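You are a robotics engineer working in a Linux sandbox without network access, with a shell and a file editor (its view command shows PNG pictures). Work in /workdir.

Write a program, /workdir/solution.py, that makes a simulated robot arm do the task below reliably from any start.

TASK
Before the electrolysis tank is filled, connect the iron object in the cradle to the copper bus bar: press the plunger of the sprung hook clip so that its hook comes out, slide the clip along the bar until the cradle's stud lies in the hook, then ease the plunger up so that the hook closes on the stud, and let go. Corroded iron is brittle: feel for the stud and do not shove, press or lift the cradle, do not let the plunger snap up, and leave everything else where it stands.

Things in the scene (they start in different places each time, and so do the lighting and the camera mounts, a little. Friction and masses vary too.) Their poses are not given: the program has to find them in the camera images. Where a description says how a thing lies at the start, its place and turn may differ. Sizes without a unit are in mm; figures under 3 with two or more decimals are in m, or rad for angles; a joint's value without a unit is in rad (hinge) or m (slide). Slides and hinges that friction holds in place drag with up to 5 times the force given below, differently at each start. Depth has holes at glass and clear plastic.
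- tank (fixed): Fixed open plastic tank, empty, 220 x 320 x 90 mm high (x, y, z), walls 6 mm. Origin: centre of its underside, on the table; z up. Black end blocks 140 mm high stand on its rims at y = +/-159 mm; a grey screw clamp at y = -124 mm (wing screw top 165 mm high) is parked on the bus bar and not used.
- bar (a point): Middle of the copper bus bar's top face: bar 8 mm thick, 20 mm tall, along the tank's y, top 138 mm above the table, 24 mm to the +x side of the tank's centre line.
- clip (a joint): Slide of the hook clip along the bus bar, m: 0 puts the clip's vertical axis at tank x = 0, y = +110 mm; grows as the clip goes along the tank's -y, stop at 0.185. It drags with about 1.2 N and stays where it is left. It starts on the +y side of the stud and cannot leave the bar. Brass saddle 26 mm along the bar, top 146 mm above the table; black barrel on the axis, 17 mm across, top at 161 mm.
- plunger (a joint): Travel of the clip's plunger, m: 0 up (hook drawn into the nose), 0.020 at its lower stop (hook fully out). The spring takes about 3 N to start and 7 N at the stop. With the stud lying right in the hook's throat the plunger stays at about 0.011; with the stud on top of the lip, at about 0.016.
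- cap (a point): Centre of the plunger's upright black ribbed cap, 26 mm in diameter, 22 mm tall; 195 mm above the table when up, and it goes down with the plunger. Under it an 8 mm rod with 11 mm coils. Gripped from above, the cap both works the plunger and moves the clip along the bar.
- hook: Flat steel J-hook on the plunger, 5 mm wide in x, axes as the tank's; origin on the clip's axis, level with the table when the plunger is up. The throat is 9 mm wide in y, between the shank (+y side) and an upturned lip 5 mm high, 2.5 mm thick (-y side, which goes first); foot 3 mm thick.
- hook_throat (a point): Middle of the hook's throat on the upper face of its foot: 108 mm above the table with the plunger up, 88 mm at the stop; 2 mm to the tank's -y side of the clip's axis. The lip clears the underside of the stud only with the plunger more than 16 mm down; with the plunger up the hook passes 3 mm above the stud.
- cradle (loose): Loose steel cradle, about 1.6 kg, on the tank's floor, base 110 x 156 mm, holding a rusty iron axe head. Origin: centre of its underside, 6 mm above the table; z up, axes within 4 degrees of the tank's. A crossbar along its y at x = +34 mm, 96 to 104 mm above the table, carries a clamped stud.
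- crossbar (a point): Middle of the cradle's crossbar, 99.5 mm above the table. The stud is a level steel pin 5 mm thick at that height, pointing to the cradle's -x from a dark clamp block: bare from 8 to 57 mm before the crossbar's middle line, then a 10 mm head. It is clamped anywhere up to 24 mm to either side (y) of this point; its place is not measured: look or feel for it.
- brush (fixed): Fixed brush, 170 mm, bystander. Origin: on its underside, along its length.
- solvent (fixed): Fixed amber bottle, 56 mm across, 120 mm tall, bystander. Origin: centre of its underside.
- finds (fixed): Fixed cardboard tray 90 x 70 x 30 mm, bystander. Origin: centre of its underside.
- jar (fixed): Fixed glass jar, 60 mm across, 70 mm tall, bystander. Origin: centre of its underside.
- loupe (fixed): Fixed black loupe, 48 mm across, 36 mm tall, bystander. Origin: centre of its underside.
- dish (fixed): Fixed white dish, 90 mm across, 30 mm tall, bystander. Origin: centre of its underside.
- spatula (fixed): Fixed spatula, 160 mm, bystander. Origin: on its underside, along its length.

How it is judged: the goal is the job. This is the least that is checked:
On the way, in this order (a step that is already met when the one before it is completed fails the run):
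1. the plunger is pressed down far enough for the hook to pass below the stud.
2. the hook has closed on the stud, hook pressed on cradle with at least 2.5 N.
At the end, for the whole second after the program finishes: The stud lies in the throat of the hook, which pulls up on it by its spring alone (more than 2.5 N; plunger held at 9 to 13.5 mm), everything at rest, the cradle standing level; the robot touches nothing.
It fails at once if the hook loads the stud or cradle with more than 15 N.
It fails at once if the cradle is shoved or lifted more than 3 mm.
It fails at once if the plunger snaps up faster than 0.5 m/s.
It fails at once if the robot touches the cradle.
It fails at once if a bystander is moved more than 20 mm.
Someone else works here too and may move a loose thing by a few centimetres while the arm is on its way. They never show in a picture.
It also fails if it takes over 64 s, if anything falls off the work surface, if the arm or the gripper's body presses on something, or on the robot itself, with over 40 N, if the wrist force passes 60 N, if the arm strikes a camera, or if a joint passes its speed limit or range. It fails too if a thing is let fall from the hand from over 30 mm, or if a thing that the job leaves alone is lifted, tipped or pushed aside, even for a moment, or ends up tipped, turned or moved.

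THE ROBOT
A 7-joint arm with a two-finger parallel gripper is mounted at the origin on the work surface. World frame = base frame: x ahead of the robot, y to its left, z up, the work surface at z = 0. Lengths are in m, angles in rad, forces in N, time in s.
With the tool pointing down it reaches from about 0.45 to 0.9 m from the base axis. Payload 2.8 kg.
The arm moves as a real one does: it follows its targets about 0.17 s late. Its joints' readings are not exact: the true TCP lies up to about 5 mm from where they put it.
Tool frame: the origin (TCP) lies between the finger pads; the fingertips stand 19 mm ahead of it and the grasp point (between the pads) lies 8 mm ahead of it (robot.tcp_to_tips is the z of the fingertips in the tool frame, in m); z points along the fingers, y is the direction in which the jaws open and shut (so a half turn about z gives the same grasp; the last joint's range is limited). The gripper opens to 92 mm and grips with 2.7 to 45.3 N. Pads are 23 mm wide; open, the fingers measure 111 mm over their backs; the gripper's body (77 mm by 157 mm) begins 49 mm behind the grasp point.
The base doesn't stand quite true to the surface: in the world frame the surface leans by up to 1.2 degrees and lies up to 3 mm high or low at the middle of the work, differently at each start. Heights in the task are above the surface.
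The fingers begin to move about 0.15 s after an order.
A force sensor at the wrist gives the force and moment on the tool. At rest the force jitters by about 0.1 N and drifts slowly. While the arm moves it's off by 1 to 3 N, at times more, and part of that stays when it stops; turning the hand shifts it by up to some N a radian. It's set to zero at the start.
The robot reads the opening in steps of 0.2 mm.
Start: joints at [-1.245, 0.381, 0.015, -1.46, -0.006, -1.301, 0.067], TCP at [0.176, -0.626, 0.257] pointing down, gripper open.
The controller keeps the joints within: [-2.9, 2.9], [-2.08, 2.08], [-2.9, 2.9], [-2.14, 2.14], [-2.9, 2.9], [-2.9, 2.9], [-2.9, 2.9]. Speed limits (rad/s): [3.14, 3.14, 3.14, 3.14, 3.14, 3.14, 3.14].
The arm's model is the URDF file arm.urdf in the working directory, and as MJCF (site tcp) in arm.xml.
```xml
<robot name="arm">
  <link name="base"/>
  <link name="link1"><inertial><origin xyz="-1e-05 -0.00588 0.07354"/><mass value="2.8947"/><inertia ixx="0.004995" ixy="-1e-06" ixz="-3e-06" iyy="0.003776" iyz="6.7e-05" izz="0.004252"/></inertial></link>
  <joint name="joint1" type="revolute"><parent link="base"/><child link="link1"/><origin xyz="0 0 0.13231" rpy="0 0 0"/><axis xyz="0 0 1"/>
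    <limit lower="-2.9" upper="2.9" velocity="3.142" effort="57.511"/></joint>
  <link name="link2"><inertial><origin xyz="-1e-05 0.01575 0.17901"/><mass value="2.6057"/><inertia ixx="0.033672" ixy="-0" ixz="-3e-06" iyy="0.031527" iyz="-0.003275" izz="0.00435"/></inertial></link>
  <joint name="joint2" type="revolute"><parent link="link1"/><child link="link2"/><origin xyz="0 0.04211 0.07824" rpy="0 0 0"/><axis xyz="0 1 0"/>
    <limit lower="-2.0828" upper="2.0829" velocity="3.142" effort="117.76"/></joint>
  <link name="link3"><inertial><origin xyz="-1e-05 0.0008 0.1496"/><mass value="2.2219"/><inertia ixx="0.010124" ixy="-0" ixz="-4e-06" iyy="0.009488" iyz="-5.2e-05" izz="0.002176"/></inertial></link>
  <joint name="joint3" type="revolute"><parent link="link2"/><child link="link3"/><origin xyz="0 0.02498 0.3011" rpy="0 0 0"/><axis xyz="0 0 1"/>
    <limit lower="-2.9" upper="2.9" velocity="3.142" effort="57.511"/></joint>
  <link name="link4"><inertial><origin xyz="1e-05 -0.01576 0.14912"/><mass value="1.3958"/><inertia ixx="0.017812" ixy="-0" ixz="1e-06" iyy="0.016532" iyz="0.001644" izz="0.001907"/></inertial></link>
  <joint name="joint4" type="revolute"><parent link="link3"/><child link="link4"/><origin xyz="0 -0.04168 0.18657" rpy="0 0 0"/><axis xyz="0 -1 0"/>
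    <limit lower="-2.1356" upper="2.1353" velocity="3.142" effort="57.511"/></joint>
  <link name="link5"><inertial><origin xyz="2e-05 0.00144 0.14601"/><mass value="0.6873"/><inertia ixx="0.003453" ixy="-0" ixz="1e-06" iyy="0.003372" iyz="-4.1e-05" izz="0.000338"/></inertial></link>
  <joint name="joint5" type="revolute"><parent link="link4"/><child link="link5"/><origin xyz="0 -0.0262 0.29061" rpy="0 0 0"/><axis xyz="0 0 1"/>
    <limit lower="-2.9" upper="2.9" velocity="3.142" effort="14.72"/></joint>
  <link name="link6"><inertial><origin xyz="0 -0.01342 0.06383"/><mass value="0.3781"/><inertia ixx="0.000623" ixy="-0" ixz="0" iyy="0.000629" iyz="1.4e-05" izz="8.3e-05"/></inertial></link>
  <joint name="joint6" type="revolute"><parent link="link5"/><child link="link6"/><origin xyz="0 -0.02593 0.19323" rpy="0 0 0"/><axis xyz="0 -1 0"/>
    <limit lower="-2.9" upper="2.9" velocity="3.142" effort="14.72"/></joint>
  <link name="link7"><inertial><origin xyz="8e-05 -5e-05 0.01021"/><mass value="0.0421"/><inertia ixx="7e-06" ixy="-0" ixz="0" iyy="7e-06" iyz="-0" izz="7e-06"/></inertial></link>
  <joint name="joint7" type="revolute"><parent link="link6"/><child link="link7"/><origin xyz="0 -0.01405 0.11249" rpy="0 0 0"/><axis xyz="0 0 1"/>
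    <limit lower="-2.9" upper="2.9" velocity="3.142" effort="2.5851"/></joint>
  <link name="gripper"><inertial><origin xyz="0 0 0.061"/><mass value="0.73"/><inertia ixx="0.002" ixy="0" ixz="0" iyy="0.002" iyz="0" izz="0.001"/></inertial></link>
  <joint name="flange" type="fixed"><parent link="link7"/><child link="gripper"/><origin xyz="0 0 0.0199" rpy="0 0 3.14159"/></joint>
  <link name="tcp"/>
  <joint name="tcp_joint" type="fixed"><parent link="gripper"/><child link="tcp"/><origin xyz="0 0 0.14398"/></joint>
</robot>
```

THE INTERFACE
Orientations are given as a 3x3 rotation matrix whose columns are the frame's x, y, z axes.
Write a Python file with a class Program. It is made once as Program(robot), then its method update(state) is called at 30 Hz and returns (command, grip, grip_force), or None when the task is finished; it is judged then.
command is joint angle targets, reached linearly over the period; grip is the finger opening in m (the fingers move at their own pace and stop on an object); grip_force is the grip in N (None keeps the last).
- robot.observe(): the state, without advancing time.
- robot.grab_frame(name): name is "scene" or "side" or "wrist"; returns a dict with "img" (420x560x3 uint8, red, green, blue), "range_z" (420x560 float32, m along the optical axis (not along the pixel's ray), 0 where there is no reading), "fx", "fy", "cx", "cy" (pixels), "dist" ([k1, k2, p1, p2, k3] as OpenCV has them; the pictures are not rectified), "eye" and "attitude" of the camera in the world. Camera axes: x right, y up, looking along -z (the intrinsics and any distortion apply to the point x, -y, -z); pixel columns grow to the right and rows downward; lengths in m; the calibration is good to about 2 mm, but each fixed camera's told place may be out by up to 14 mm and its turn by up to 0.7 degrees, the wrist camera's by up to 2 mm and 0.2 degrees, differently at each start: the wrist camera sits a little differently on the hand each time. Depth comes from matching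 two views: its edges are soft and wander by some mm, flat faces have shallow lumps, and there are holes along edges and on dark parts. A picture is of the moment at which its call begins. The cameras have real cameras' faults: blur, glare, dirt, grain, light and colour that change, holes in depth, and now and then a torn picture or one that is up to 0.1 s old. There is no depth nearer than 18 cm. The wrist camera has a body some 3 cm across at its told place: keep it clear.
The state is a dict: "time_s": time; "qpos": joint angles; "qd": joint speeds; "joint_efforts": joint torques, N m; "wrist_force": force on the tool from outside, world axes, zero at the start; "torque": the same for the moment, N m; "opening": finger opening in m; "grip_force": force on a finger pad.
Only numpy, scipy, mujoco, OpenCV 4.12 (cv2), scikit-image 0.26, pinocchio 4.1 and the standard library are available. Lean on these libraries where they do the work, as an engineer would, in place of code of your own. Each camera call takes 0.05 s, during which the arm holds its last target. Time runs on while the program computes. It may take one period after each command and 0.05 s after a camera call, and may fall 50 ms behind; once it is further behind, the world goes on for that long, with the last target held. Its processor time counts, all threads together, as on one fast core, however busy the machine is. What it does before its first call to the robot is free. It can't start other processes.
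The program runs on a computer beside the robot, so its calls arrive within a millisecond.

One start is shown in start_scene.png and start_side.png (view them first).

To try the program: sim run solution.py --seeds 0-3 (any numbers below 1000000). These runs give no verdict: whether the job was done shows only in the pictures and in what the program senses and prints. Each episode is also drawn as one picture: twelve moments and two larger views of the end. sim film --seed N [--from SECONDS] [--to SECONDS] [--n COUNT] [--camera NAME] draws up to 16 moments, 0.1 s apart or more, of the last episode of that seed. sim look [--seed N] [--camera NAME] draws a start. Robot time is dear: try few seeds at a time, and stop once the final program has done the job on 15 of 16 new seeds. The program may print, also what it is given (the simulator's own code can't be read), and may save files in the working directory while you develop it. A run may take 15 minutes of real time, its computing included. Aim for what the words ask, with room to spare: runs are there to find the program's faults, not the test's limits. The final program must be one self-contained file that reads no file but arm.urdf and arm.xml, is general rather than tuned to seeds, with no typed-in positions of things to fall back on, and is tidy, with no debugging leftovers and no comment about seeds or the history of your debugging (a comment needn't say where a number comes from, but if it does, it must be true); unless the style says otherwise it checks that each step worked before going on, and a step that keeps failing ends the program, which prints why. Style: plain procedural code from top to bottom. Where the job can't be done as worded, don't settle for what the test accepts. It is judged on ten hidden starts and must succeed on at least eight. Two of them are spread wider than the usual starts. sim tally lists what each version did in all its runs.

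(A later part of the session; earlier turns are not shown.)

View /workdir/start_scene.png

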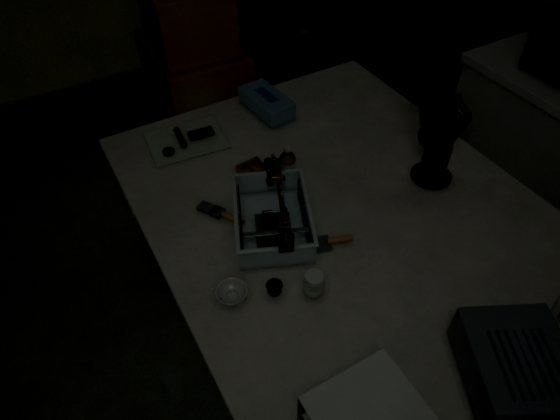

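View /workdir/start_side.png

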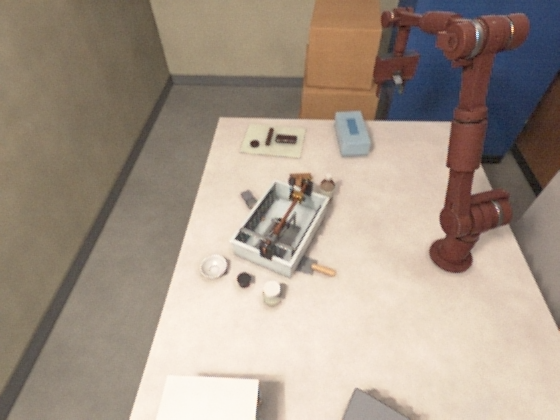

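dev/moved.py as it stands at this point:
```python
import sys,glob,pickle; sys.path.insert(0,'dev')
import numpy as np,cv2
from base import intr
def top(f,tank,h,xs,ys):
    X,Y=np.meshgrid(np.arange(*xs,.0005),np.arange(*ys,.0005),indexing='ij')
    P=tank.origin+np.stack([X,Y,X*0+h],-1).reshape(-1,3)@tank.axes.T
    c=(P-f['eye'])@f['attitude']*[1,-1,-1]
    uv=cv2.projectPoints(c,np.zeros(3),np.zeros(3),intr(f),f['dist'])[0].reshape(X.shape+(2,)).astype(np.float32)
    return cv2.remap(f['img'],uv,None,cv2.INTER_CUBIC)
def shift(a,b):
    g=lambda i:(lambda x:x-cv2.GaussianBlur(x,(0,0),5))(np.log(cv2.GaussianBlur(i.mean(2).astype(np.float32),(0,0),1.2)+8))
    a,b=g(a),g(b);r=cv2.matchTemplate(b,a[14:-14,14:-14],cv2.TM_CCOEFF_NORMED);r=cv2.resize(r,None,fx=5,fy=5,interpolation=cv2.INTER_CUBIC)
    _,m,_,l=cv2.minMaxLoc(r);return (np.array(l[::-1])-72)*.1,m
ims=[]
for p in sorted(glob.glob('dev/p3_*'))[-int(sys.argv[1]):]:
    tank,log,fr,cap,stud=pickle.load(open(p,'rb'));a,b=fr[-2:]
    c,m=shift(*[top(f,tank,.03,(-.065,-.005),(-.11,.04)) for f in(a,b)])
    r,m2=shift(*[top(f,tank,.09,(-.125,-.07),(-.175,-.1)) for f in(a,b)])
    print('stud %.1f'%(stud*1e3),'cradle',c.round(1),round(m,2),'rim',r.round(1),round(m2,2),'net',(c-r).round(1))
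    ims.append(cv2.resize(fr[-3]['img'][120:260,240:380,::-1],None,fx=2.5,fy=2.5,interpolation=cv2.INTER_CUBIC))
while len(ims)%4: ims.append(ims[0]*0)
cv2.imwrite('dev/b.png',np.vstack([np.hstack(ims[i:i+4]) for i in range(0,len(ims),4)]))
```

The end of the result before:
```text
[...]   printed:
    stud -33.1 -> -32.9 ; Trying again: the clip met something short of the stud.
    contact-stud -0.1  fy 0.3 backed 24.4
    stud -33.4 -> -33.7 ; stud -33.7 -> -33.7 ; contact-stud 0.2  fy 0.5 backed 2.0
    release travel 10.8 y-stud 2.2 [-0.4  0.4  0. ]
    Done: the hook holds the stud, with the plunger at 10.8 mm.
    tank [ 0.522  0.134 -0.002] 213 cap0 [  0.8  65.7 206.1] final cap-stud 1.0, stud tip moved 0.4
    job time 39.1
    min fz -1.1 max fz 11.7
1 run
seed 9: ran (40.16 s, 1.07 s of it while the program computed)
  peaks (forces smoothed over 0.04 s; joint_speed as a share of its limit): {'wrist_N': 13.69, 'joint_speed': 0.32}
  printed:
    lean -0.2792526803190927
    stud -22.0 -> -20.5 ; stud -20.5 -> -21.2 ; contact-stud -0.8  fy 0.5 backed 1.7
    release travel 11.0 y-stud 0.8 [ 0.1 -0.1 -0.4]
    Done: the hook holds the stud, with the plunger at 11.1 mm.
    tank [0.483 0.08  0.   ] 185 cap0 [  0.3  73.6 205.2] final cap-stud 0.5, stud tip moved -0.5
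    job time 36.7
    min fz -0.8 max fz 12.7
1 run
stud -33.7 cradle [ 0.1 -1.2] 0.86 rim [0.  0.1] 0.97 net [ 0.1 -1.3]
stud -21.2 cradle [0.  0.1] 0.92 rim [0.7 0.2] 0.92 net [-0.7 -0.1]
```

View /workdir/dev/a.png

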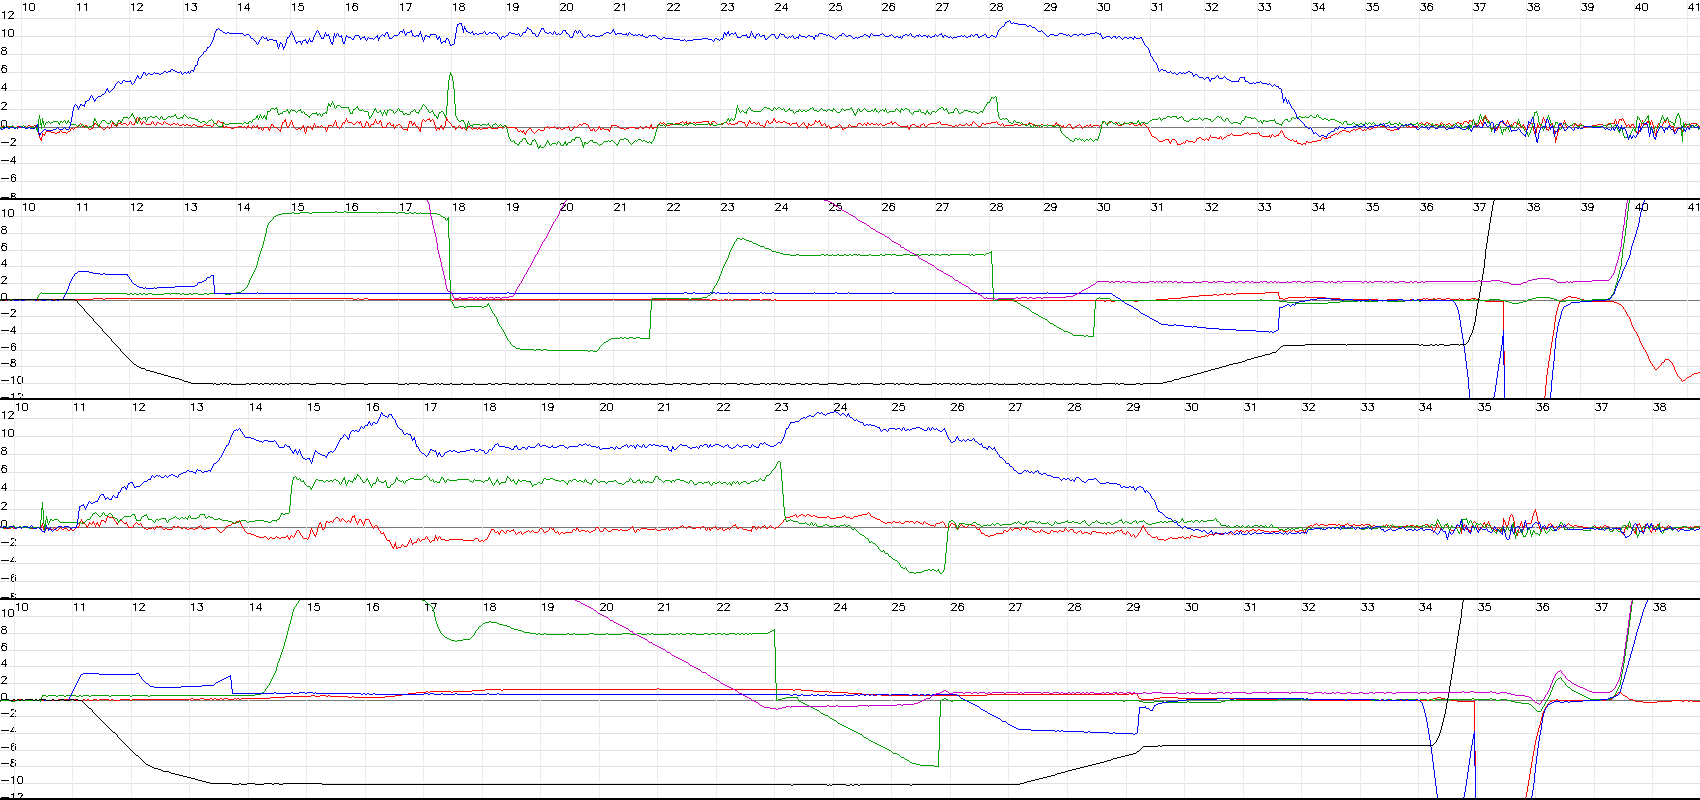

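```bash
cd /workdir; cat solution.py; awk 'length>100' solution.py; sim run dev/logged.py --seeds 100-107 | grep -v drawn; python3 dev/moved.py 8
```

View /workdir/dev/b.png

```text
"""Hook the bus bar's sprung clip onto the cradle's stud.

The fixed cameras find the tank, the wrist camera finds the bar, the cap and the
stud, and the wrist force tells the plunger's stop, the stud and the seated hook.
Steps that take time are generators: each yield lets one control period pass.
Lengths are in m; "tank axes" are x across the bar, y along it and z up.
"""
from collections import deque
from contextlib import suppress
from types import SimpleNamespace

import cv2
import mujoco
import numpy as np
from scipy.spatial.transform import Rotation

cv2.setNumThreads(1)

DT = 1 / 30
MODEL = mujoco.MjModel.from_xml_path("arm.xml")
DATA = mujoco.MjData(MODEL)

# The scene, from the task's description.
RIM_X, RIM_Y = 0.107, 0.157     # middle of the tank's walls
RIM_TOP = 0.090
BAR_X, BAR_TOP = 0.024, 0.138
CAP_RADIUS, CAP_TOP, CAP_MIDDLE = 0.013, 0.206, 0.195
STUD_HEIGHT = 0.0995
STROKE = 0.020
LIP_CLEAR = 0.018               # plunger travel at which the lip safely passes the stud
SEATED = (0.009, 0.0135)        # plunger travel with the stud in the throat
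THROAT_PLAY = 0.002             # from the stud touching the shank to mid-throat
GRASP_AHEAD = 0.008             # grasp point ahead of the TCP

# Jaws along the bar, wrist camera on the side to which the stud points.
HAND_IN_TANK = np.diag([-1.0, 1.0, -1.0])
OPEN = 0.060
FIRM_GRIP, LIGHT_GRIP = 35.0, 4.0   # N
MAP_CELL = 0.008
CREEP = 0.004                   # m/s, wherever a contact is expected
GIVE = np.array([0.0002, 0.0004, 0.0002])   # m/N, in tank axes
MAX_LAG = 0.045                 # of the hand behind its target while it slides the clip
TRIES = 3
LAST_RETRY = 40.0               # s; a later try might not finish in time


class Failure(Exception):
    """A step did not work; the text says why."""


# ---------------------------------------------------------------- kinematics

def tool_pose(q):
    DATA.qpos[:] = q
    mujoco.mj_kinematics(MODEL, DATA)
    return DATA.site_xpos[0].copy(), DATA.site_xmat[0].reshape(3, 3).copy()


def solve_ik(q, point, rotation, margin=0.01):
    """Joint angles near q for a tool pose; the redundant third joint is held."""
    q = q.copy()
    jac = np.zeros((6, 7))
    for _ in range(60):
        p, r = tool_pose(q)
        error = np.r_[point - p, Rotation.from_matrix(rotation @ r.T).as_rotvec()]
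        if np.abs(error).max() < 1e-6:
            break
        mujoco.mj_comPos(MODEL, DATA)
        mujoco.mj_jacSite(MODEL, DATA, jac[:3], jac[3:], 0)
        jac[:, 2] = 0
        step = jac.T @ np.linalg.solve(jac @ jac.T + 1e-5 * np.eye(6), error)
        q += step / max(1, np.abs(step).max() / 0.2)
    if np.abs(error).max() > 1e-3 or (np.abs(q) > MODEL.jnt_range[:, 1] - margin).any():
        raise Failure(f"the arm cannot reach {point.round(3)}")
    return q


def tank_frame(centre, yaw, plane):
    """Frame on the table plane z = a x + b y + c, at a centre (x, y) and a yaw."""
    z = np.r_[-plane[:2], 1.0]
    z /= np.linalg.norm(z)
    x = np.cross([-np.sin(yaw), np.cos(yaw), 0], z)
    x /= np.linalg.norm(x)
    return SimpleNamespace(origin=np.r_[centre, plane @ np.r_[centre, 1]],
                           axes=np.c_[x, np.cross(z, x), z], yaw=yaw, plane=plane)


def hand_rotation(tank, lean):
    """The hand pointing down, leant about its jaws' axis."""
    return tank.axes @ Rotation.from_euler("y", lean).as_matrix() @ HAND_IN_TANK


def in_tank(tank, points):
    return (points - tank.origin) @ tank.axes


def in_world(tank, points):
    return tank.origin + points @ tank.axes.T


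# ---------------------------------------------------------------- perception

def depth_points(frame):
    """World points of all pixels that have a depth."""
    v, u = np.nonzero(frame["range_z"] > 0)
    if len(u) == 0:
        return np.zeros((0, 3))
    z = frame["range_z"][v, u]
    k = np.array([[frame["fx"], 0, frame["cx"]], [0, frame["fy"], frame["cy"]], [0, 0, 1]])
    ray = cv2.undistortPoints(np.c_[u, v].astype(np.float32)[:, None], k, frame["dist"])[:, 0]
    return np.c_[ray[:, 0] * z, -ray[:, 1] * z, -z] @ frame["attitude"].T + frame["eye"]


def within(points, low, high):
    return points[((points > low) & (points < high)).all(axis=1)]


def fit_table(points):
    """(a, b, c) of the plane z = a x + b y + c on which most low points lie."""
    points = points[np.abs(points[:, 2]) < 0.045][::7]
    if len(points) < 200:
        raise Failure("the table is not seen")
    a = np.c_[points[:, :2], np.ones(len(points))]
    plane = np.array([0, 0, np.median(points[:, 2])])
    for band in (0.015, 0.008, 0.005, 0.003, 0.003):
        near = np.abs(a @ plane - points[:, 2]) < band
        plane = np.linalg.lstsq(a[near], points[near, 2], rcond=None)[0]
    return plane


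def tank_templates(yaw):
    """Top views of the rim and of the off-centre bar, which tells the ends apart."""
    grid = np.arange(-28, 29) * MAP_CELL
    wx, wy = np.meshgrid(grid, grid, indexing="ij")
    x, y = np.cos(yaw) * wx + np.sin(yaw) * wy, np.cos(yaw) * wy - np.sin(yaw) * wx
    outside = np.maximum(np.abs(x) - RIM_X, np.abs(y) - RIM_Y)
    rim = np.exp(-(outside / 0.009) ** 2) - 0.4 * ((outside > 0.014) & (outside < 0.032))
    bar = np.exp(-((x - BAR_X) / 0.011) ** 2) * (np.abs(y) < 0.17)
    return np.dstack([rim, 2 * bar]).astype(np.float32)


YAWS = np.radians(np.arange(0, 360, 4))
TEMPLATES = [tank_templates(yaw) for yaw in YAWS]


def match_tank(points):
    """For each yaw the best score (1 is a full match) and centre, and the table's plane."""
    corner, shape = np.array([0.0, -0.72]), (146, 180)
    points = points[np.abs(np.hypot(points[:, 0], points[:, 1]) - 0.66) < 0.44]
    cells = np.rint((points[:, :2] - corner) / MAP_CELL).astype(int)
    inside = ((cells >= 0) & (cells < shape)).all(axis=1)
    points, cells = points[inside], cells[inside]
    plane = fit_table(points)
    height = points[:, 2] - points[:, :2] @ plane[:2] - plane[2]
    occupied = np.zeros(shape + (2,), np.float32)
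    for layer, (low, high) in enumerate(((0.07, 0.10), (0.115, 0.15))):
        i, j = cells[(height > low) & (height < high)].T
        occupied[i, j, layer] = 1
    scores, centres = [], []
    for template in TEMPLATES:
        _, peak, _, (j, i) = cv2.minMaxLoc(cv2.matchTemplate(occupied, template, cv2.TM_CCORR))
        scores.append(peak / template.clip(0).sum())
        centres.append(corner + (np.array([i, j]) + len(template) // 2) * MAP_CELL)
    return np.array(scores), np.array(centres), plane


def find_tank(robot):
    """Rough frame of the tank from the fixed cameras."""
    matches = []
    for camera in ("scene", "side"):
        with suppress(Failure):
            matches.append(match_tank(depth_points(robot.grab_frame(camera))))
    if not matches:
        raise Failure("the fixed cameras do not see the table")
    best = sum(scores for scores, _, _ in matches).argmax()
    scores, centres, plane = max(matches, key=lambda match: match[0][best])
    if scores[best] < 0.35:
        raise Failure("the fixed cameras do not see the tank")
    return tank_frame(centres[best], YAWS[best], plane)


def wrist_points(robot):
    """Depth points of two wrist pictures, which fill some of each other's holes."""
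    return np.vstack([depth_points(robot.grab_frame("wrist")) for _ in range(2)])


def refine_tank(tank, points):
    """The tank's frame, corrected by a wrist view of the table, the end rims and the bar."""
    local = in_tank(tank, points)
    beside = (np.abs(local[:, 0]) > RIM_X + 0.025) | (np.abs(local[:, 1]) > RIM_Y + 0.025)
    tank = tank_frame(tank.origin[:2], tank.yaw, fit_table(points[beside]))
    local = in_tank(tank, points)

    offsets = []
    for y in (-RIM_Y, RIM_Y):
        rim = within(local, (-0.08, y - 0.03, RIM_TOP - 0.006), (-0.04, y + 0.03, RIM_TOP + 0.004))
        if len(rim) > 60:
            offsets.append(np.median(rim[:, 1]) - y)
    if not offsets:
        raise Failure("the tank's ends are not seen")
    middle = np.mean(offsets)

    bar = within(local, (BAR_X - 0.035, middle - 0.10, BAR_TOP - 0.008),
                 (BAR_X + 0.035, middle + 0.025, BAR_TOP + 0.008))
    if len(bar) < 300:
        raise Failure("the bus bar is not seen")
    line = np.array([0, np.median(bar[:, 0])])
    for band in (0.015, 0.008, 0.006, 0.006):
        near = np.abs(np.polyval(line, bar[:, 1]) - bar[:, 0]) < band
        if near.mean() < 0.5 or np.ptp(bar[near, 1]) < 0.08:
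            raise Failure("the bus bar is not where the tank's outline puts it")
        line = np.polyfit(bar[near, 1], bar[near, 0], 1)
    middle -= 0.06 * line[0]   # the rims were measured 60 mm off the centre line
    centre = in_world(tank, np.array([np.polyval(line, middle) - BAR_X, middle, 0]))[:2]
    return tank_frame(centre, tank.yaw - np.arctan(line[0]), tank.plane)


def find_cap(tank, points, travel=0.0):
    """Middle of the cap's top face in the tank's frame, near a given plunger travel."""
    top = within(in_tank(tank, points), (-0.025, -0.095, CAP_TOP - travel - 0.012),
                 (0.025, 0.15, CAP_TOP + 0.012))
    if len(top) < 150:
        raise Failure("the plunger's cap is not seen")
    centre = np.median(top, axis=0)
    top = top[(np.linalg.norm(top - centre, axis=1) < CAP_RADIUS + 0.007)
              & (top[:, 2] > centre[2] - 0.003)]
    return np.r_[np.percentile(top[:, :2], (3, 97), axis=0).mean(axis=0), np.median(top[:, 2])]


def find_stud(tank, points, clip_y):
    """The y at which the stud crosses the hook's path ahead of the clip."""
    pin = within(in_tank(tank, points), (-0.015, -0.095, STUD_HEIGHT - 0.007),
                 (0.013, clip_y - 0.016, STUD_HEIGHT + 0.008))
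    counts = (np.abs(pin[:, 1, None] - pin[::5, 1]) < 0.003).sum(axis=0)
    if len(pin) == 0 or counts.max() < 25:
        raise Failure("the stud is not seen")
    pin = pin[np.abs(pin[:, 1] - pin[::5, 1][counts.argmax()]) < 0.005]
    if np.ptp(pin[:, 0]) < 0.012:
        raise Failure("the stud is not seen across the hook's path")
    return np.median(pin[:, 1])


# -------------------------------------------------------------------- motion

def position(arm):
    """Measured TCP in the tank's frame; under load it lags its target by several mm."""
    return in_tank(arm.tank, tool_pose(arm.state["qpos"])[0])


def force(arm):
    """Smoothed outside force on the hand, in tank axes."""
    return (np.mean(arm.forces, axis=0) - arm.force_zero) @ arm.tank.axes


def plunger_travel(arm):
    return arm.plunger_up - position(arm)[2]


def aim(arm, target):
    arm.target = np.array(target, float)
    arm.q = solve_ik(arm.q, in_world(arm.tank, arm.target), arm.rotation)


def hold(seconds):
    for _ in range(round(seconds / DT)):
        yield


def ease(seconds):
    """Minimum-jerk progress from 0 to 1, one value for each control period."""
    u = np.linspace(0, 1, round(seconds / DT) + 1)[1:]
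    return u ** 3 * (10 - 15 * u + 6 * u ** 2)


def swing(arm, target, lean=0.0):
    """Free move in joint space to a TCP position in the tank's frame."""
    start = arm.q
    arm.rotation = hand_rotation(arm.tank, lean)
    aim(arm, target)
    change = arm.q - start
    for s in ease(0.8 + 1.4 * np.abs(change).max()):
        arm.q = start + s * change
        yield
    yield from hold(0.5)


def glide(arm, target, seconds):
    """Straight free move, which stops if the hand meets something."""
    start, start_force = arm.target, force(arm)
    for s in ease(seconds):
        if np.linalg.norm(force(arm) - start_force) > 10:
            raise Failure("the hand met something on its way")
        aim(arm, start + s * (target - start))
        yield


def zero_force(arm):
    samples = []
    for _ in range(10):
        samples.append(arm.state["wrist_force"])
        yield
    arm.force_zero = np.mean(samples, axis=0)


def drive(arm, speed_y, speed_z):
    """One period of motion with the cap in hand, giving way across the bar."""
    across = force(arm)[0]
    speed_x = np.clip(0.0006 * (across - np.clip(across, -0.4, 0.4)), -0.005, 0.005)
    aim(arm, arm.target + np.array([speed_x, speed_y, speed_z]) * DT)
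    yield


def stop_along(arm, axis, lead=0.0):
    """Bring the target back to where the hand is along one axis, plus a lead."""
    target = arm.target.copy()
    target[axis] = position(arm)[axis] + lead
    aim(arm, target)


def relax(arm):
    """Aim at the measured pose, shifted a little the way the outside force pushes."""
    arm.q = np.array(arm.state["qpos"])
    arm.rotation = tool_pose(arm.q)[1]
    aim(arm, position(arm) + GIVE * force(arm))


def unload(arm):
    """Let the arm's stored load out, so that the hand does not spring when it opens."""
    calm = 0
    for _ in range(round(2.5 / DT)):
        calm = calm + 1 if np.abs(force(arm)).max() < 0.6 else 0
        if calm >= 8:
            return
        relax(arm)
        yield


# --------------------------------------------------------------------- steps

def retry(arm, step):
    """Run a step until it works, and pass on its last failure if it never does."""
    for tries_left in reversed(range(TRIES)):
        try:
            return (yield from step(arm))
        except Failure as failure:
            if not tries_left or arm.state["time_s"] > LAST_RETRY:
                raise
            print(f"Trying again: {failure}.")


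def look_at_cap(arm, y):
    """Take the wrist camera over a cap near y and return the depth points."""
    yield from swing(arm, (0.03, y, 0.31))
    return wrist_points(arm.robot)


def survey(arm):
    """Find the tank, the cap and the stud."""
    arm.tank = find_tank(arm.robot)
    yield from swing(arm, (0.02, 0.02, 0.33))
    wide = wrist_points(arm.robot)
    arm.tank = refine_tank(arm.tank, wide)
    close = yield from look_at_cap(arm, find_cap(arm.tank, wide)[1])
    arm.cap = find_cap(arm.tank, close)
    arm.stud_y = find_stud(arm.tank, np.vstack([wide, close]), arm.cap[1])


def choose_lean(arm):
    """The least lean of the hand with which the arm reaches both ends of the slide."""
    for lean in np.radians((0, -8, 8, -16, 16)):
        with suppress(Failure):
            for y in (arm.cap[1], arm.stud_y):
                lowest = in_world(arm.tank, np.array([0, y, CAP_MIDDLE - STROKE]))
                solve_ik(arm.q, lowest, hand_rotation(arm.tank, lean), margin=0.05)
            return lean
    raise Failure("the clip's path is out of the arm's reach")


def grip_cap(arm):
    """Grip the cap from above, a little over its middle."""
    height = arm.cap[2] - CAP_TOP + CAP_MIDDLE + GRASP_AHEAD + 0.002
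    grasp = np.array([0, arm.cap[1], height])
    above = grasp + (0, 0, 0.035)
    yield from swing(arm, above, choose_lean(arm))
    try:
        yield from glide(arm, grasp, 1.1)
        yield from hold(0.4)
        yield from zero_force(arm)
        for s in ease(0.8):
            arm.grip = OPEN + s * (0.018 - OPEN)
            yield
        yield from hold(0.4)
        if abs(arm.state["opening"] - 2 * CAP_RADIUS) > 0.004 or arm.state["grip_force"] < 10:
            raise Failure("the fingers did not close on the cap")
    except Failure:
        arm.grip = OPEN
        yield from hold(0.7)
        yield from swing(arm, above)
        arm.cap = find_cap(arm.tank, (yield from look_at_cap(arm, arm.cap[1])))
        raise
    arm.plunger_up = position(arm)[2]


def press_plunger(arm):
    """Press until the lower stop is felt: a rise well over the spring's force."""
    while force(arm)[2] < 9.5:
        if arm.plunger_up - arm.target[2] > STROKE + 0.008:
            raise Failure("the plunger's stop was not felt")
        speed = 0.014 if plunger_travel(arm) < STROKE - 0.006 else CREEP
        yield from drive(arm, 0, -speed)
    stop_along(arm, 2, lead=-0.0008)
    yield from hold(0.3)
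    if plunger_travel(arm) < LIP_CLEAR:
        raise Failure(f"the plunger stuck at {plunger_travel(arm) * 1000:.1f} mm")


def slide_forward(arm, goal):
    """Slide the pressed clip towards -y, slowing as it nears the stud.

    Returns True as soon as the force rises over the clip's own drag, False at the goal.
    """
    start = position(arm)[1]
    speed = 0.0
    while (y := position(arm)[1]) > goal:
        push = force(arm)[1]
        if len(arm.drag) >= 8 and push > np.median(arm.drag) + 1.1 + 40 * speed:
            return True
        if push > 10 or y - arm.target[1] > MAX_LAG:
            raise Failure("the clip does not slide")
        if plunger_travel(arm) < LIP_CLEAR:
            raise Failure("the plunger rose during the slide")
        if y < start - 0.0015:
            arm.drag.append(push)
        wanted = min(0.03, max(1.2 * (y - arm.stud_y - 0.012), CREEP))
        speed = min(wanted, speed + 0.05 * DT)
        yield from drive(arm, -speed, 0)
    return False


def slide_back(arm, goal):
    """Slide the clip towards +y until it passes the goal."""
    stop_along(arm, 1)
    while (y := position(arm)[1]) < goal:
        if force(arm)[1] < -10 or arm.target[1] - y > MAX_LAG:
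            raise Failure("the clip does not slide back")
        yield from drive(arm, 0.012 if goal - y > 0.005 else CREEP, 0)
    stop_along(arm, 1)
    yield from hold(0.3)


def look_at_stud(arm):
    """Bring the stud's place up to date if it can be seen: the cradle is loose."""
    with suppress(Failure):
        arm.stud_y = find_stud(arm.tank, wrist_points(arm.robot), position(arm)[1])


def feel_for_stud(arm):
    """Slide until the shank touches the stud, then bring the stud to mid-throat."""
    if position(arm)[1] < arm.stud_y + 0.022:
        yield from slide_back(arm, arm.stud_y + 0.024)
    look_at_stud(arm)
    touched = yield from slide_forward(arm, arm.stud_y + 0.026)
    if not touched:
        yield from hold(0.4)
        look_at_stud(arm)
        touched = yield from slide_forward(arm, arm.stud_y - 0.005)
    pressed = position(arm)[1]
    stop_along(arm, 1)
    yield from hold(0.4)
    contact = min(position(arm)[1], pressed + 0.0005)   # less the arm's springing back
    if not touched:
        raise Failure("the stud was not felt where it was seen")
    if contact > arm.stud_y + 0.006:
        arm.stud_y = contact   # so that the next try backs away from it and looks again
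        raise Failure("the clip met something short of the stud")
    yield from slide_back(arm, contact + THROAT_PLAY - 0.0003)


def ease_plunger_up(arm):
    """Raise the cap until the stud or the top stop takes over the spring's force.

    Under load the hand trails its target by some mm, and it catches up abruptly as the
    load fades, which would pull on the stud. So that lead is dropped as soon as the hand
    hurries or the force falls.
    """
    stop_along(arm, 1)
    recent = deque(maxlen=5)
    while force(arm)[2] > 1.5 and arm.target[2] < arm.plunger_up + 0.006:
        travel, load = plunger_travel(arm), arm.forces[-1] @ arm.tank.axes[:, 2]
        recent.append((travel, load))
        earlier_travel, earlier_load = recent[0]
        hurries = earlier_travel - travel > 1.8 * CREEP * DT * (recent.maxlen - 1)
        if travel < LIP_CLEAR and (hurries or load < earlier_load - 0.8):
            relax(arm)
            yield
        else:
            yield from drive(arm, 0, CREEP)
    yield from unload(arm)


def check_seated(travel):
    if not SEATED[0] < travel < SEATED[1]:
        raise Failure(f"the plunger rests at {travel * 1000:.1f} mm, "
                      "so the stud is not in the hook's throat")


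def hook_stud(arm):
    yield from press_plunger(arm)
    yield from feel_for_stud(arm)
    yield from ease_plunger_up(arm)
    check_seated(plunger_travel(arm))


def let_go(arm):
    """Loosen the grip, open it and rise clear of the cap."""
    for s in ease(0.8):
        arm.grip_force = FIRM_GRIP + s * (LIGHT_GRIP - FIRM_GRIP)
        relax(arm)
        yield
    yield from unload(arm)
    arm.grip = OPEN
    yield from hold(0.8)
    if arm.state["opening"] < OPEN - 0.01:
        raise Failure("the fingers did not open")
    yield from glide(arm, arm.target + (0, 0, 0.05), 1.0)


def inspect(arm):
    """See that the cap stays down by itself, held by the stud."""
    points = yield from look_at_cap(arm, arm.target[1])
    travel = arm.cap[2] - find_cap(arm.tank, points, np.mean(SEATED))[2]
    check_seated(travel)
    print(f"Done: the hook holds the stud, with the plunger at {travel * 1000:.1f} mm.")


def job(arm):
    try:
        yield from retry(arm, survey)
        yield from retry(arm, grip_cap)
        try:
            yield from retry(arm, hook_stud)
        except Failure:
            yield from ease_plunger_up(arm)
            yield from let_go(arm)
            raise
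        yield from let_go(arm)
        yield from retry(arm, inspect)
    except Failure as failure:
        print(f"Stopped: {failure}.")


class Program:
    def __init__(self, robot):
        state = robot.observe()
        self.arm = SimpleNamespace(robot=robot, state=state, q=np.array(state["qpos"]),
                                   grip=OPEN, grip_force=FIRM_GRIP,
                                   forces=deque(maxlen=3), force_zero=np.zeros(3),
                                   drag=deque(maxlen=90))
        self.steps = job(self.arm)

    def update(self, state):
        self.arm.state = state
        self.arm.forces.append(state["wrist_force"])
        try:
            next(self.steps)
        except StopIteration:
            return None
        return self.arm.q, self.arm.grip, self.arm.grip_force
seed 100: ran (38.18 s, 0.92 s of it while the program computed)
  peaks (forces smoothed over 0.04 s; joint_speed as a share of its limit): {'wrist_N': 11.92, 'joint_speed': 0.31}
  printed:
    stud -36.3 -> -35.0 ; stud -35.0 -> -35.0 ; contact-stud 0.1  fy 1.6 backed 1.8
    release travel 11.0 y-stud 1.9 [-0.5  0.  -0.1]
    Done: the hook holds the stud, with the plunger at 11.0 mm.
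    tank [ 0.465  0.024 -0.003] 168 cap0 [-2.000e-01  6.110e+01  2.069e+02] final cap-stud 0.0, stud tip moved -1.3
    job time 34.7
    min fz -1.0 max fz 11.9
seed 101: ran (38.12 s, 0.87 s of it while the program computed)
  peaks (forces smoothed over 0.04 s; joint_speed as a share of its limit): {'wrist_N': 12.18, 'joint_speed': 0.31}
  printed:
    stud -32.0 -> -31.1 ; stud -31.1 -> -32.0 ; contact-stud 0.1  fy 0.1 backed 1.9
    release travel 11.0 y-stud 2.1 [-0.3 -0.1 -0.3]
    Done: the hook holds the stud, with the plunger at 10.9 mm.
    tank [ 0.581  0.078 -0.003] 203 cap0 [-2.000e-01  9.490e+01  2.056e+02] final cap-stud 0.6, stud tip moved -2.8
    job time 34.6
    min fz -1.3 max fz 12.0
seed 102: ran (41.38 s, 1.37 s of it while the program computed)
  peaks (forces smoothed over 0.04 s; joint_speed as a share of its limit): {'wrist_N': 12.03, 'joint_speed': 0.3}
  printed:
    stud -31.4 -> -30.0 ; stud -30.0 -> -30.5 ; contact-stud 0.4  fy 3.4 backed 1.6
    release travel 10.9 y-stud 2.0 [-0.6  0.5 -0.3]
    Done: the hook holds the stud, with the plunger at 10.8 mm.
    tank [ 0.597 -0.042 -0.005] 152 cap0 [  2.2  74.6 205.7] final cap-stud 0.2, stud tip moved -1.8
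    job time 37.9
    min fz -0.4 max fz 11.0
seed 103: ran (37.23 s, 1.12 s of it while the program computed)
  peaks (forces smoothed over 0.04 s; joint_speed as a share of its limit): {'wrist_N': 15.56, 'joint_speed': 0.29}
  printed:
    stud -31.7 -> -31.0 ; stud -31.0 -> -32.3 ; contact-stud -0.4  fy -1.1 backed 1.8
    release travel 10.7 y-stud 1.4 [-0.3  0.3 -0. ]
    Done: the hook holds the stud, with the plunger at 10.6 mm.
    tank [ 0.622 -0.039 -0.001] 216 cap0 [  1.1  66.  204. ] final cap-stud 1.2, stud tip moved -1.7
    job time 33.7
    min fz -1.2 max fz 13.7
seed 104: ran (40.84 s, 0.89 s of it while the program computed)
  peaks (forces smoothed over 0.04 s; joint_speed as a share of its limit): {'wrist_N': 12.5, 'joint_speed': 0.32}
  printed:
    stud -7.4 -> -5.8 ; stud -5.8 -> -6.6 ; contact-stud 0.5  fy 3.7 backed 1.6
    release travel 10.9 y-stud 2.1 [-0.7  0.   0.5]
    Done: the hook holds the stud, with the plunger at 10.9 mm.
    tank [0.58  0.121 0.   ] 158 cap0 [  0.   90.8 205.4] final cap-stud 0.0, stud tip moved -1.2
    job time 37.3
    min fz -0.6 max fz 11.2
seed 105: ran (39.26 s, 1.14 s of it while the program computed)
  peaks (forces smoothed over 0.04 s; joint_speed as a share of its limit): {'wrist_N': 12.18, 'joint_speed': 0.32}
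  printed:
    stud -28.6 -> -26.8 ; stud -26.8 -> -27.7 ; contact-stud -1.6  fy 0.3 backed 1.7
    release travel 11.2 y-stud 0.0 [-0.3  0.2 -0.3]
    Done: the hook holds the stud, with the plunger at 11.2 mm.
    tank [0.516 0.119 0.002] 173 cap0 [  1.5  89.5 205.7] final cap-stud -0.2, stud tip moved -1.8
    job time 35.8
    min fz -1.2 max fz 11.3
seed 106: ran (38.99 s, 0.94 s of it while the program computed)
  peaks (forces smoothed over 0.04 s; joint_speed as a share of its limit): {'wrist_N': 11.84, 'joint_speed': 0.29}
  printed:
    stud -56.4 -> -54.7 ; stud -54.7 -> -55.5 ; contact-stud -0.2  fy 1.1 backed 1.7
    release travel 11.2 y-stud 1.5 [0.  0.4 0.3]
    Done: the hook holds the stud, with the plunger at 11.2 mm.
    tank [ 0.526 -0.06  -0.002] 187 cap0 [  0.5  61.4 205.8] final cap-stud 0.1, stud tip moved -1.1
    job time 35.5
    min fz -1.7 max fz 12.0
seed 107: ran (41.1 s, 1.15 s of it while the program computed)
  peaks (forces smoothed over 0.04 s; joint_speed as a share of its limit): {'wrist_N': 12.4, 'joint_speed': 0.29}
  printed:
    stud -17.0 -> -15.4 ; stud -15.4 -> -15.7 ; contact-stud -0.8  fy 1.8 backed 1.6
    release travel 11.1 y-stud 0.8 [-0.3  0.4 -0.3]
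    Done: the hook holds the stud, with the plunger at 11.3 mm.
    tank [ 0.671 -0.012 -0.004] 172 cap0 [  1.5  85.1 206.4] final cap-stud -0.0, stud tip moved -0.9
    job time 37.6
    min fz -0.7 max fz 12.1
8 run
stud -35.0 cradle [-0.1  0.1] 0.88 rim [-0.1  0.1] 0.92 net [0. 0.]
stud -32.0 cradle [0.  0.2] 0.85 rim [-0.1  0.2] 0.98 net [0.1 0. ]
stud -32.3 cradle [ 0.  -0.1] 0.92 rim [-0.2  0.1] 1.0 net [ 0.2 -0.2]
stud -30.5 cradle [ 0.  -0.1] 0.95 rim [-0.1 -0.1] 0.98 net [0.1 0. ]
stud -27.7 cradle [0.  0.2] 0.94 rim [0.  0.1] 0.96 net [0.  0.1]
stud -6.6 cradle [-0.1  0.1] 0.95 rim [0.1 0.1] 1.0 net [-0.2  0. ]
stud -55.5 cradle [0.1 0.3] 0.87 rim [-0.1  0.1] 0.99 net [0.2 0.2]
stud -15.7 cradle [0.  0.2] 0.88 rim [ 0.1 -0.2] 0.93 net [-0.1  0.4]
```

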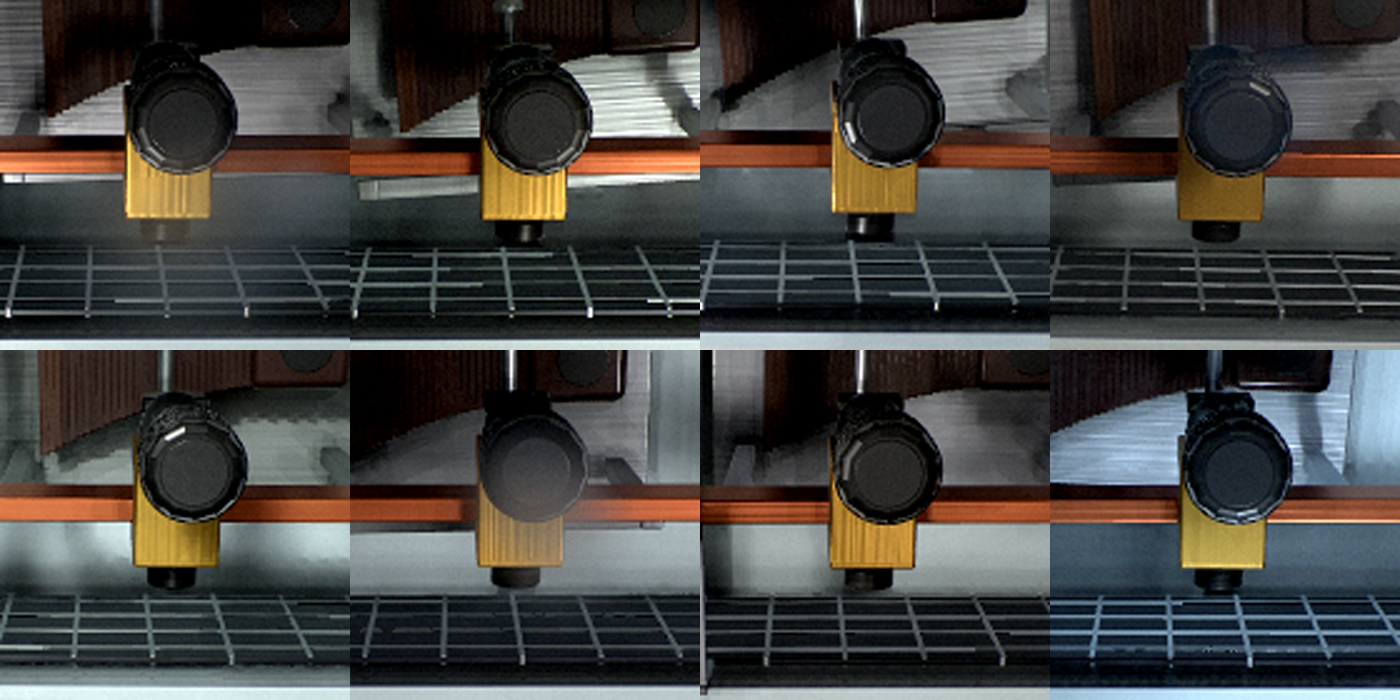

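```bash
cd /workdir; sim run solution.py --seeds 200-207; sim tally
```

```text
seed 200: ran (37.99 s, 1.26 s of it while the program computed)
  peaks (forces smoothed over 0.04 s; joint_speed as a share of its limit): {'wrist_N': 12.35, 'joint_speed': 0.3}
  printed:
    Done: the hook holds the stud, with the plunger at 11.4 mm.
seed 201: ran (34.71 s, 1.24 s of it while the program computed)
  peaks (forces smoothed over 0.04 s; joint_speed as a share of its limit): {'wrist_N': 12.83, 'joint_speed': 0.3}
  printed:
    Done: the hook holds the stud, with the plunger at 10.7 mm.
seed 202: ran (38.1 s, 1.27 s of it while the program computed)
  peaks (forces smoothed over 0.04 s; joint_speed as a share of its limit): {'wrist_N': 13.15, 'joint_speed': 0.31}
  printed:
    Done: the hook holds the stud, with the plunger at 10.8 mm.
seed 203: ran (37.44 s, 1.38 s of it while the program computed)
  peaks (forces smoothed over 0.04 s; joint_speed as a share of its limit): {'wrist_N': 13.27, 'joint_speed': 0.31}
  printed:
    Done: the hook holds the stud, with the plunger at 11.1 mm.
seed 204: ran (37.35 s, 0.92 s of it while the program computed)
  peaks (forces smoothed over 0.04 s; joint_speed as a share of its limit): {'wrist_N': 13.44, 'joint_speed': 0.31}
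  printed:
    Done: the hook holds the stud, with the plunger at 11.1 mm.
seed 205: ran (37.77 s, 1.17 s of it while the program computed)
  peaks (forces smoothed over 0.04 s; joint_speed as a share of its limit): {'wrist_N': 11.68, 'joint_speed': 0.31}
  printed:
    Done: the hook holds the stud, with the plunger at 11.2 mm.
seed 206: ran (36.06 s, 1.16 s of it while the program computed)
  peaks (forces smoothed over 0.04 s; joint_speed as a share of its limit): {'wrist_N': 13.16, 'joint_speed': 0.31}
  printed:
    Done: the hook holds the stud, with the plunger at 10.9 mm.
seed 207: ran (36.56 s, 1.72 s of it while the program computed)
  peaks (forces smoothed over 0.04 s; joint_speed as a share of its limit): {'wrist_N': 12.63, 'joint_speed': 0.29}
  printed:
    Done: the hook holds the stud, with the plunger at 11.0 mm.
seed 200 drawn, picture: /workdir/pics/film_51_200.png
seed 201 drawn, picture: /workdir/pics/film_51_201.png
seed 202 drawn, picture: /workdir/pics/film_51_202.png
seed 203 drawn, picture: /workdir/pics/film_51_203.png
seed 204 drawn, picture: /workdir/pics/film_51_204.png
seed 205 drawn, picture: /workdir/pics/film_51_205.png
seed 206 drawn, picture: /workdir/pics/film_51_206.png
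seed 207 drawn, picture: /workdir/pics/film_51_207.png
8 run
versions 1-1: 6 runs
version 2, dev/probe1.py: 6 runs, on seeds 0-5; peak wrist force 1 N, highest fall 0 mm, largest shift of a thing to be left alone 0 mm
version 3, dev/probe2.py: 4 runs, on seeds 0-3; peak wrist force 12 N, highest fall 0 mm, largest shift of a thing to be left alone 0 mm
version 4, dev/logged.py: 4 runs, on seeds 0-3; peak wrist force 17 N, highest fall 0 mm, largest shift of a thing to be left alone 1 mm
version 5, dev/logged.py: 4 runs, on seeds 0-3; peak wrist force 13 N, highest fall 0 mm, largest shift of a thing to be left alone 0 mm
version 6, dev/logged.py: 6 runs, on seeds 4-9; peak wrist force 15 N, highest fall 0 mm, largest shift of a thing to be left alone 0 mm
version 7, dev/faultA.py: 1 runs, on seeds 8; peak wrist force 13 N, highest fall 0 mm, largest shift of a thing to be left alone 42 mm
version 8, dev/faultB.py: 1 runs, on seeds 8; peak wrist force 12 N, highest fall 0 mm, largest shift of a thing to be left alone 0 mm
version 9, dev/faultC.py: 1 runs, on seeds 8; peak wrist force 12 N, highest fall 0 mm, largest shift of a thing to be left alone 0 mm
version 10, dev/faultA.py: 1 runs, on seeds 8; peak wrist force 12 N, highest fall 0 mm, largest shift of a thing to be left alone 1 mm
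version 11, dev/faultD.py: 1 runs, on seeds 9; peak wrist force 14 N, highest fall 0 mm, largest shift of a thing to be left alone 0 mm
version 12, dev/logged.py: 8 runs, on seeds 100-107; peak wrist force 16 N, highest fall 0 mm, largest shift of a thing to be left alone 0 mm
version 13, solution.py as it stands: 8 runs, on seeds 200-207; peak wrist force 13 N, highest fall 0 mm, largest shift of a thing to be left alone 0 mm
```

View /workdir/pics/film_51_202.png

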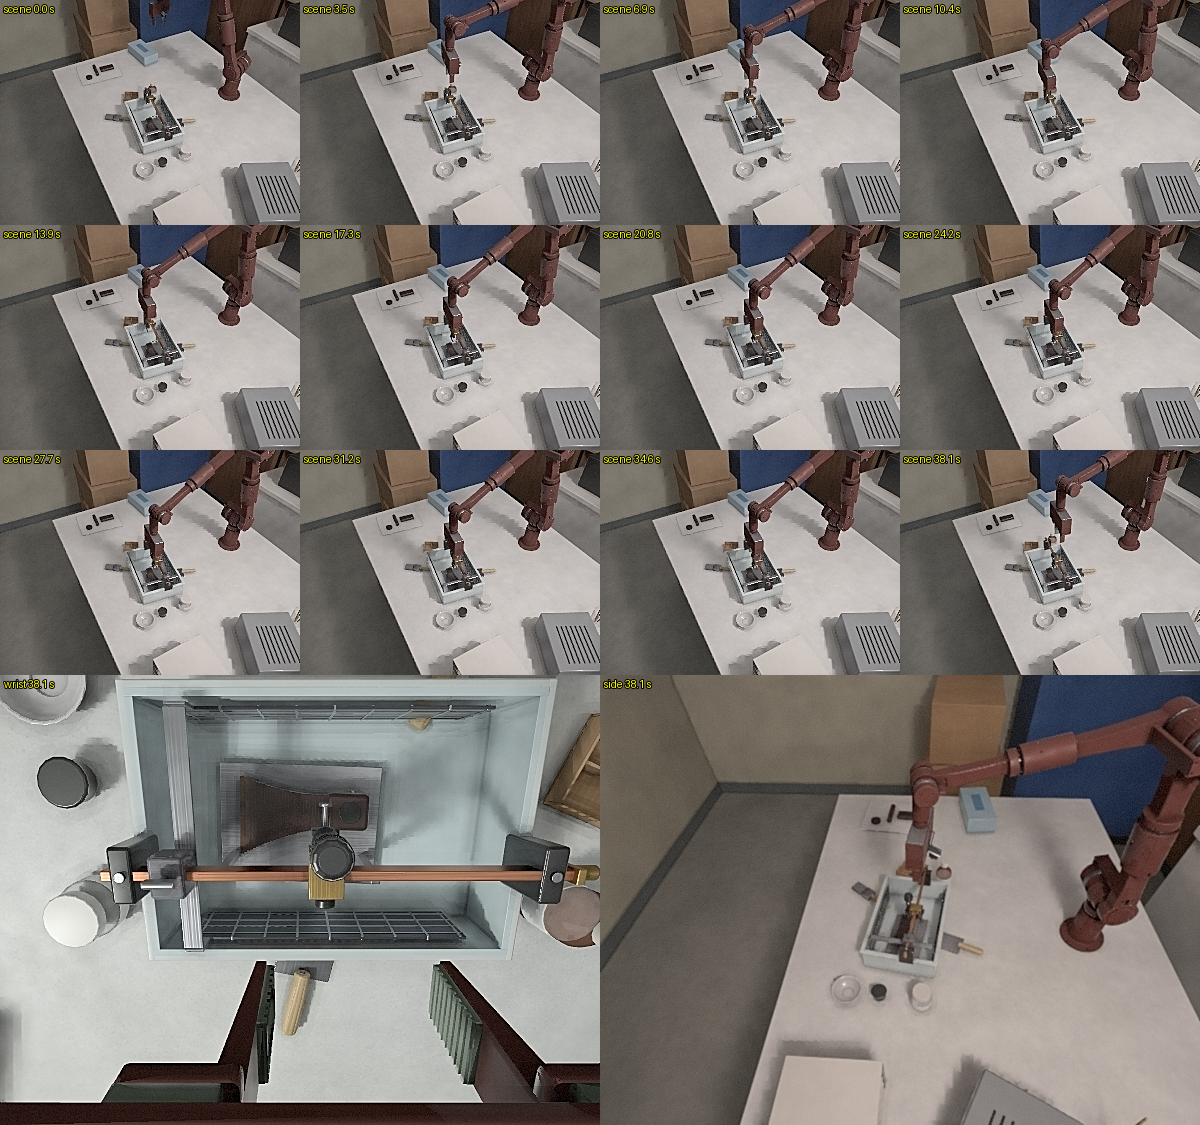

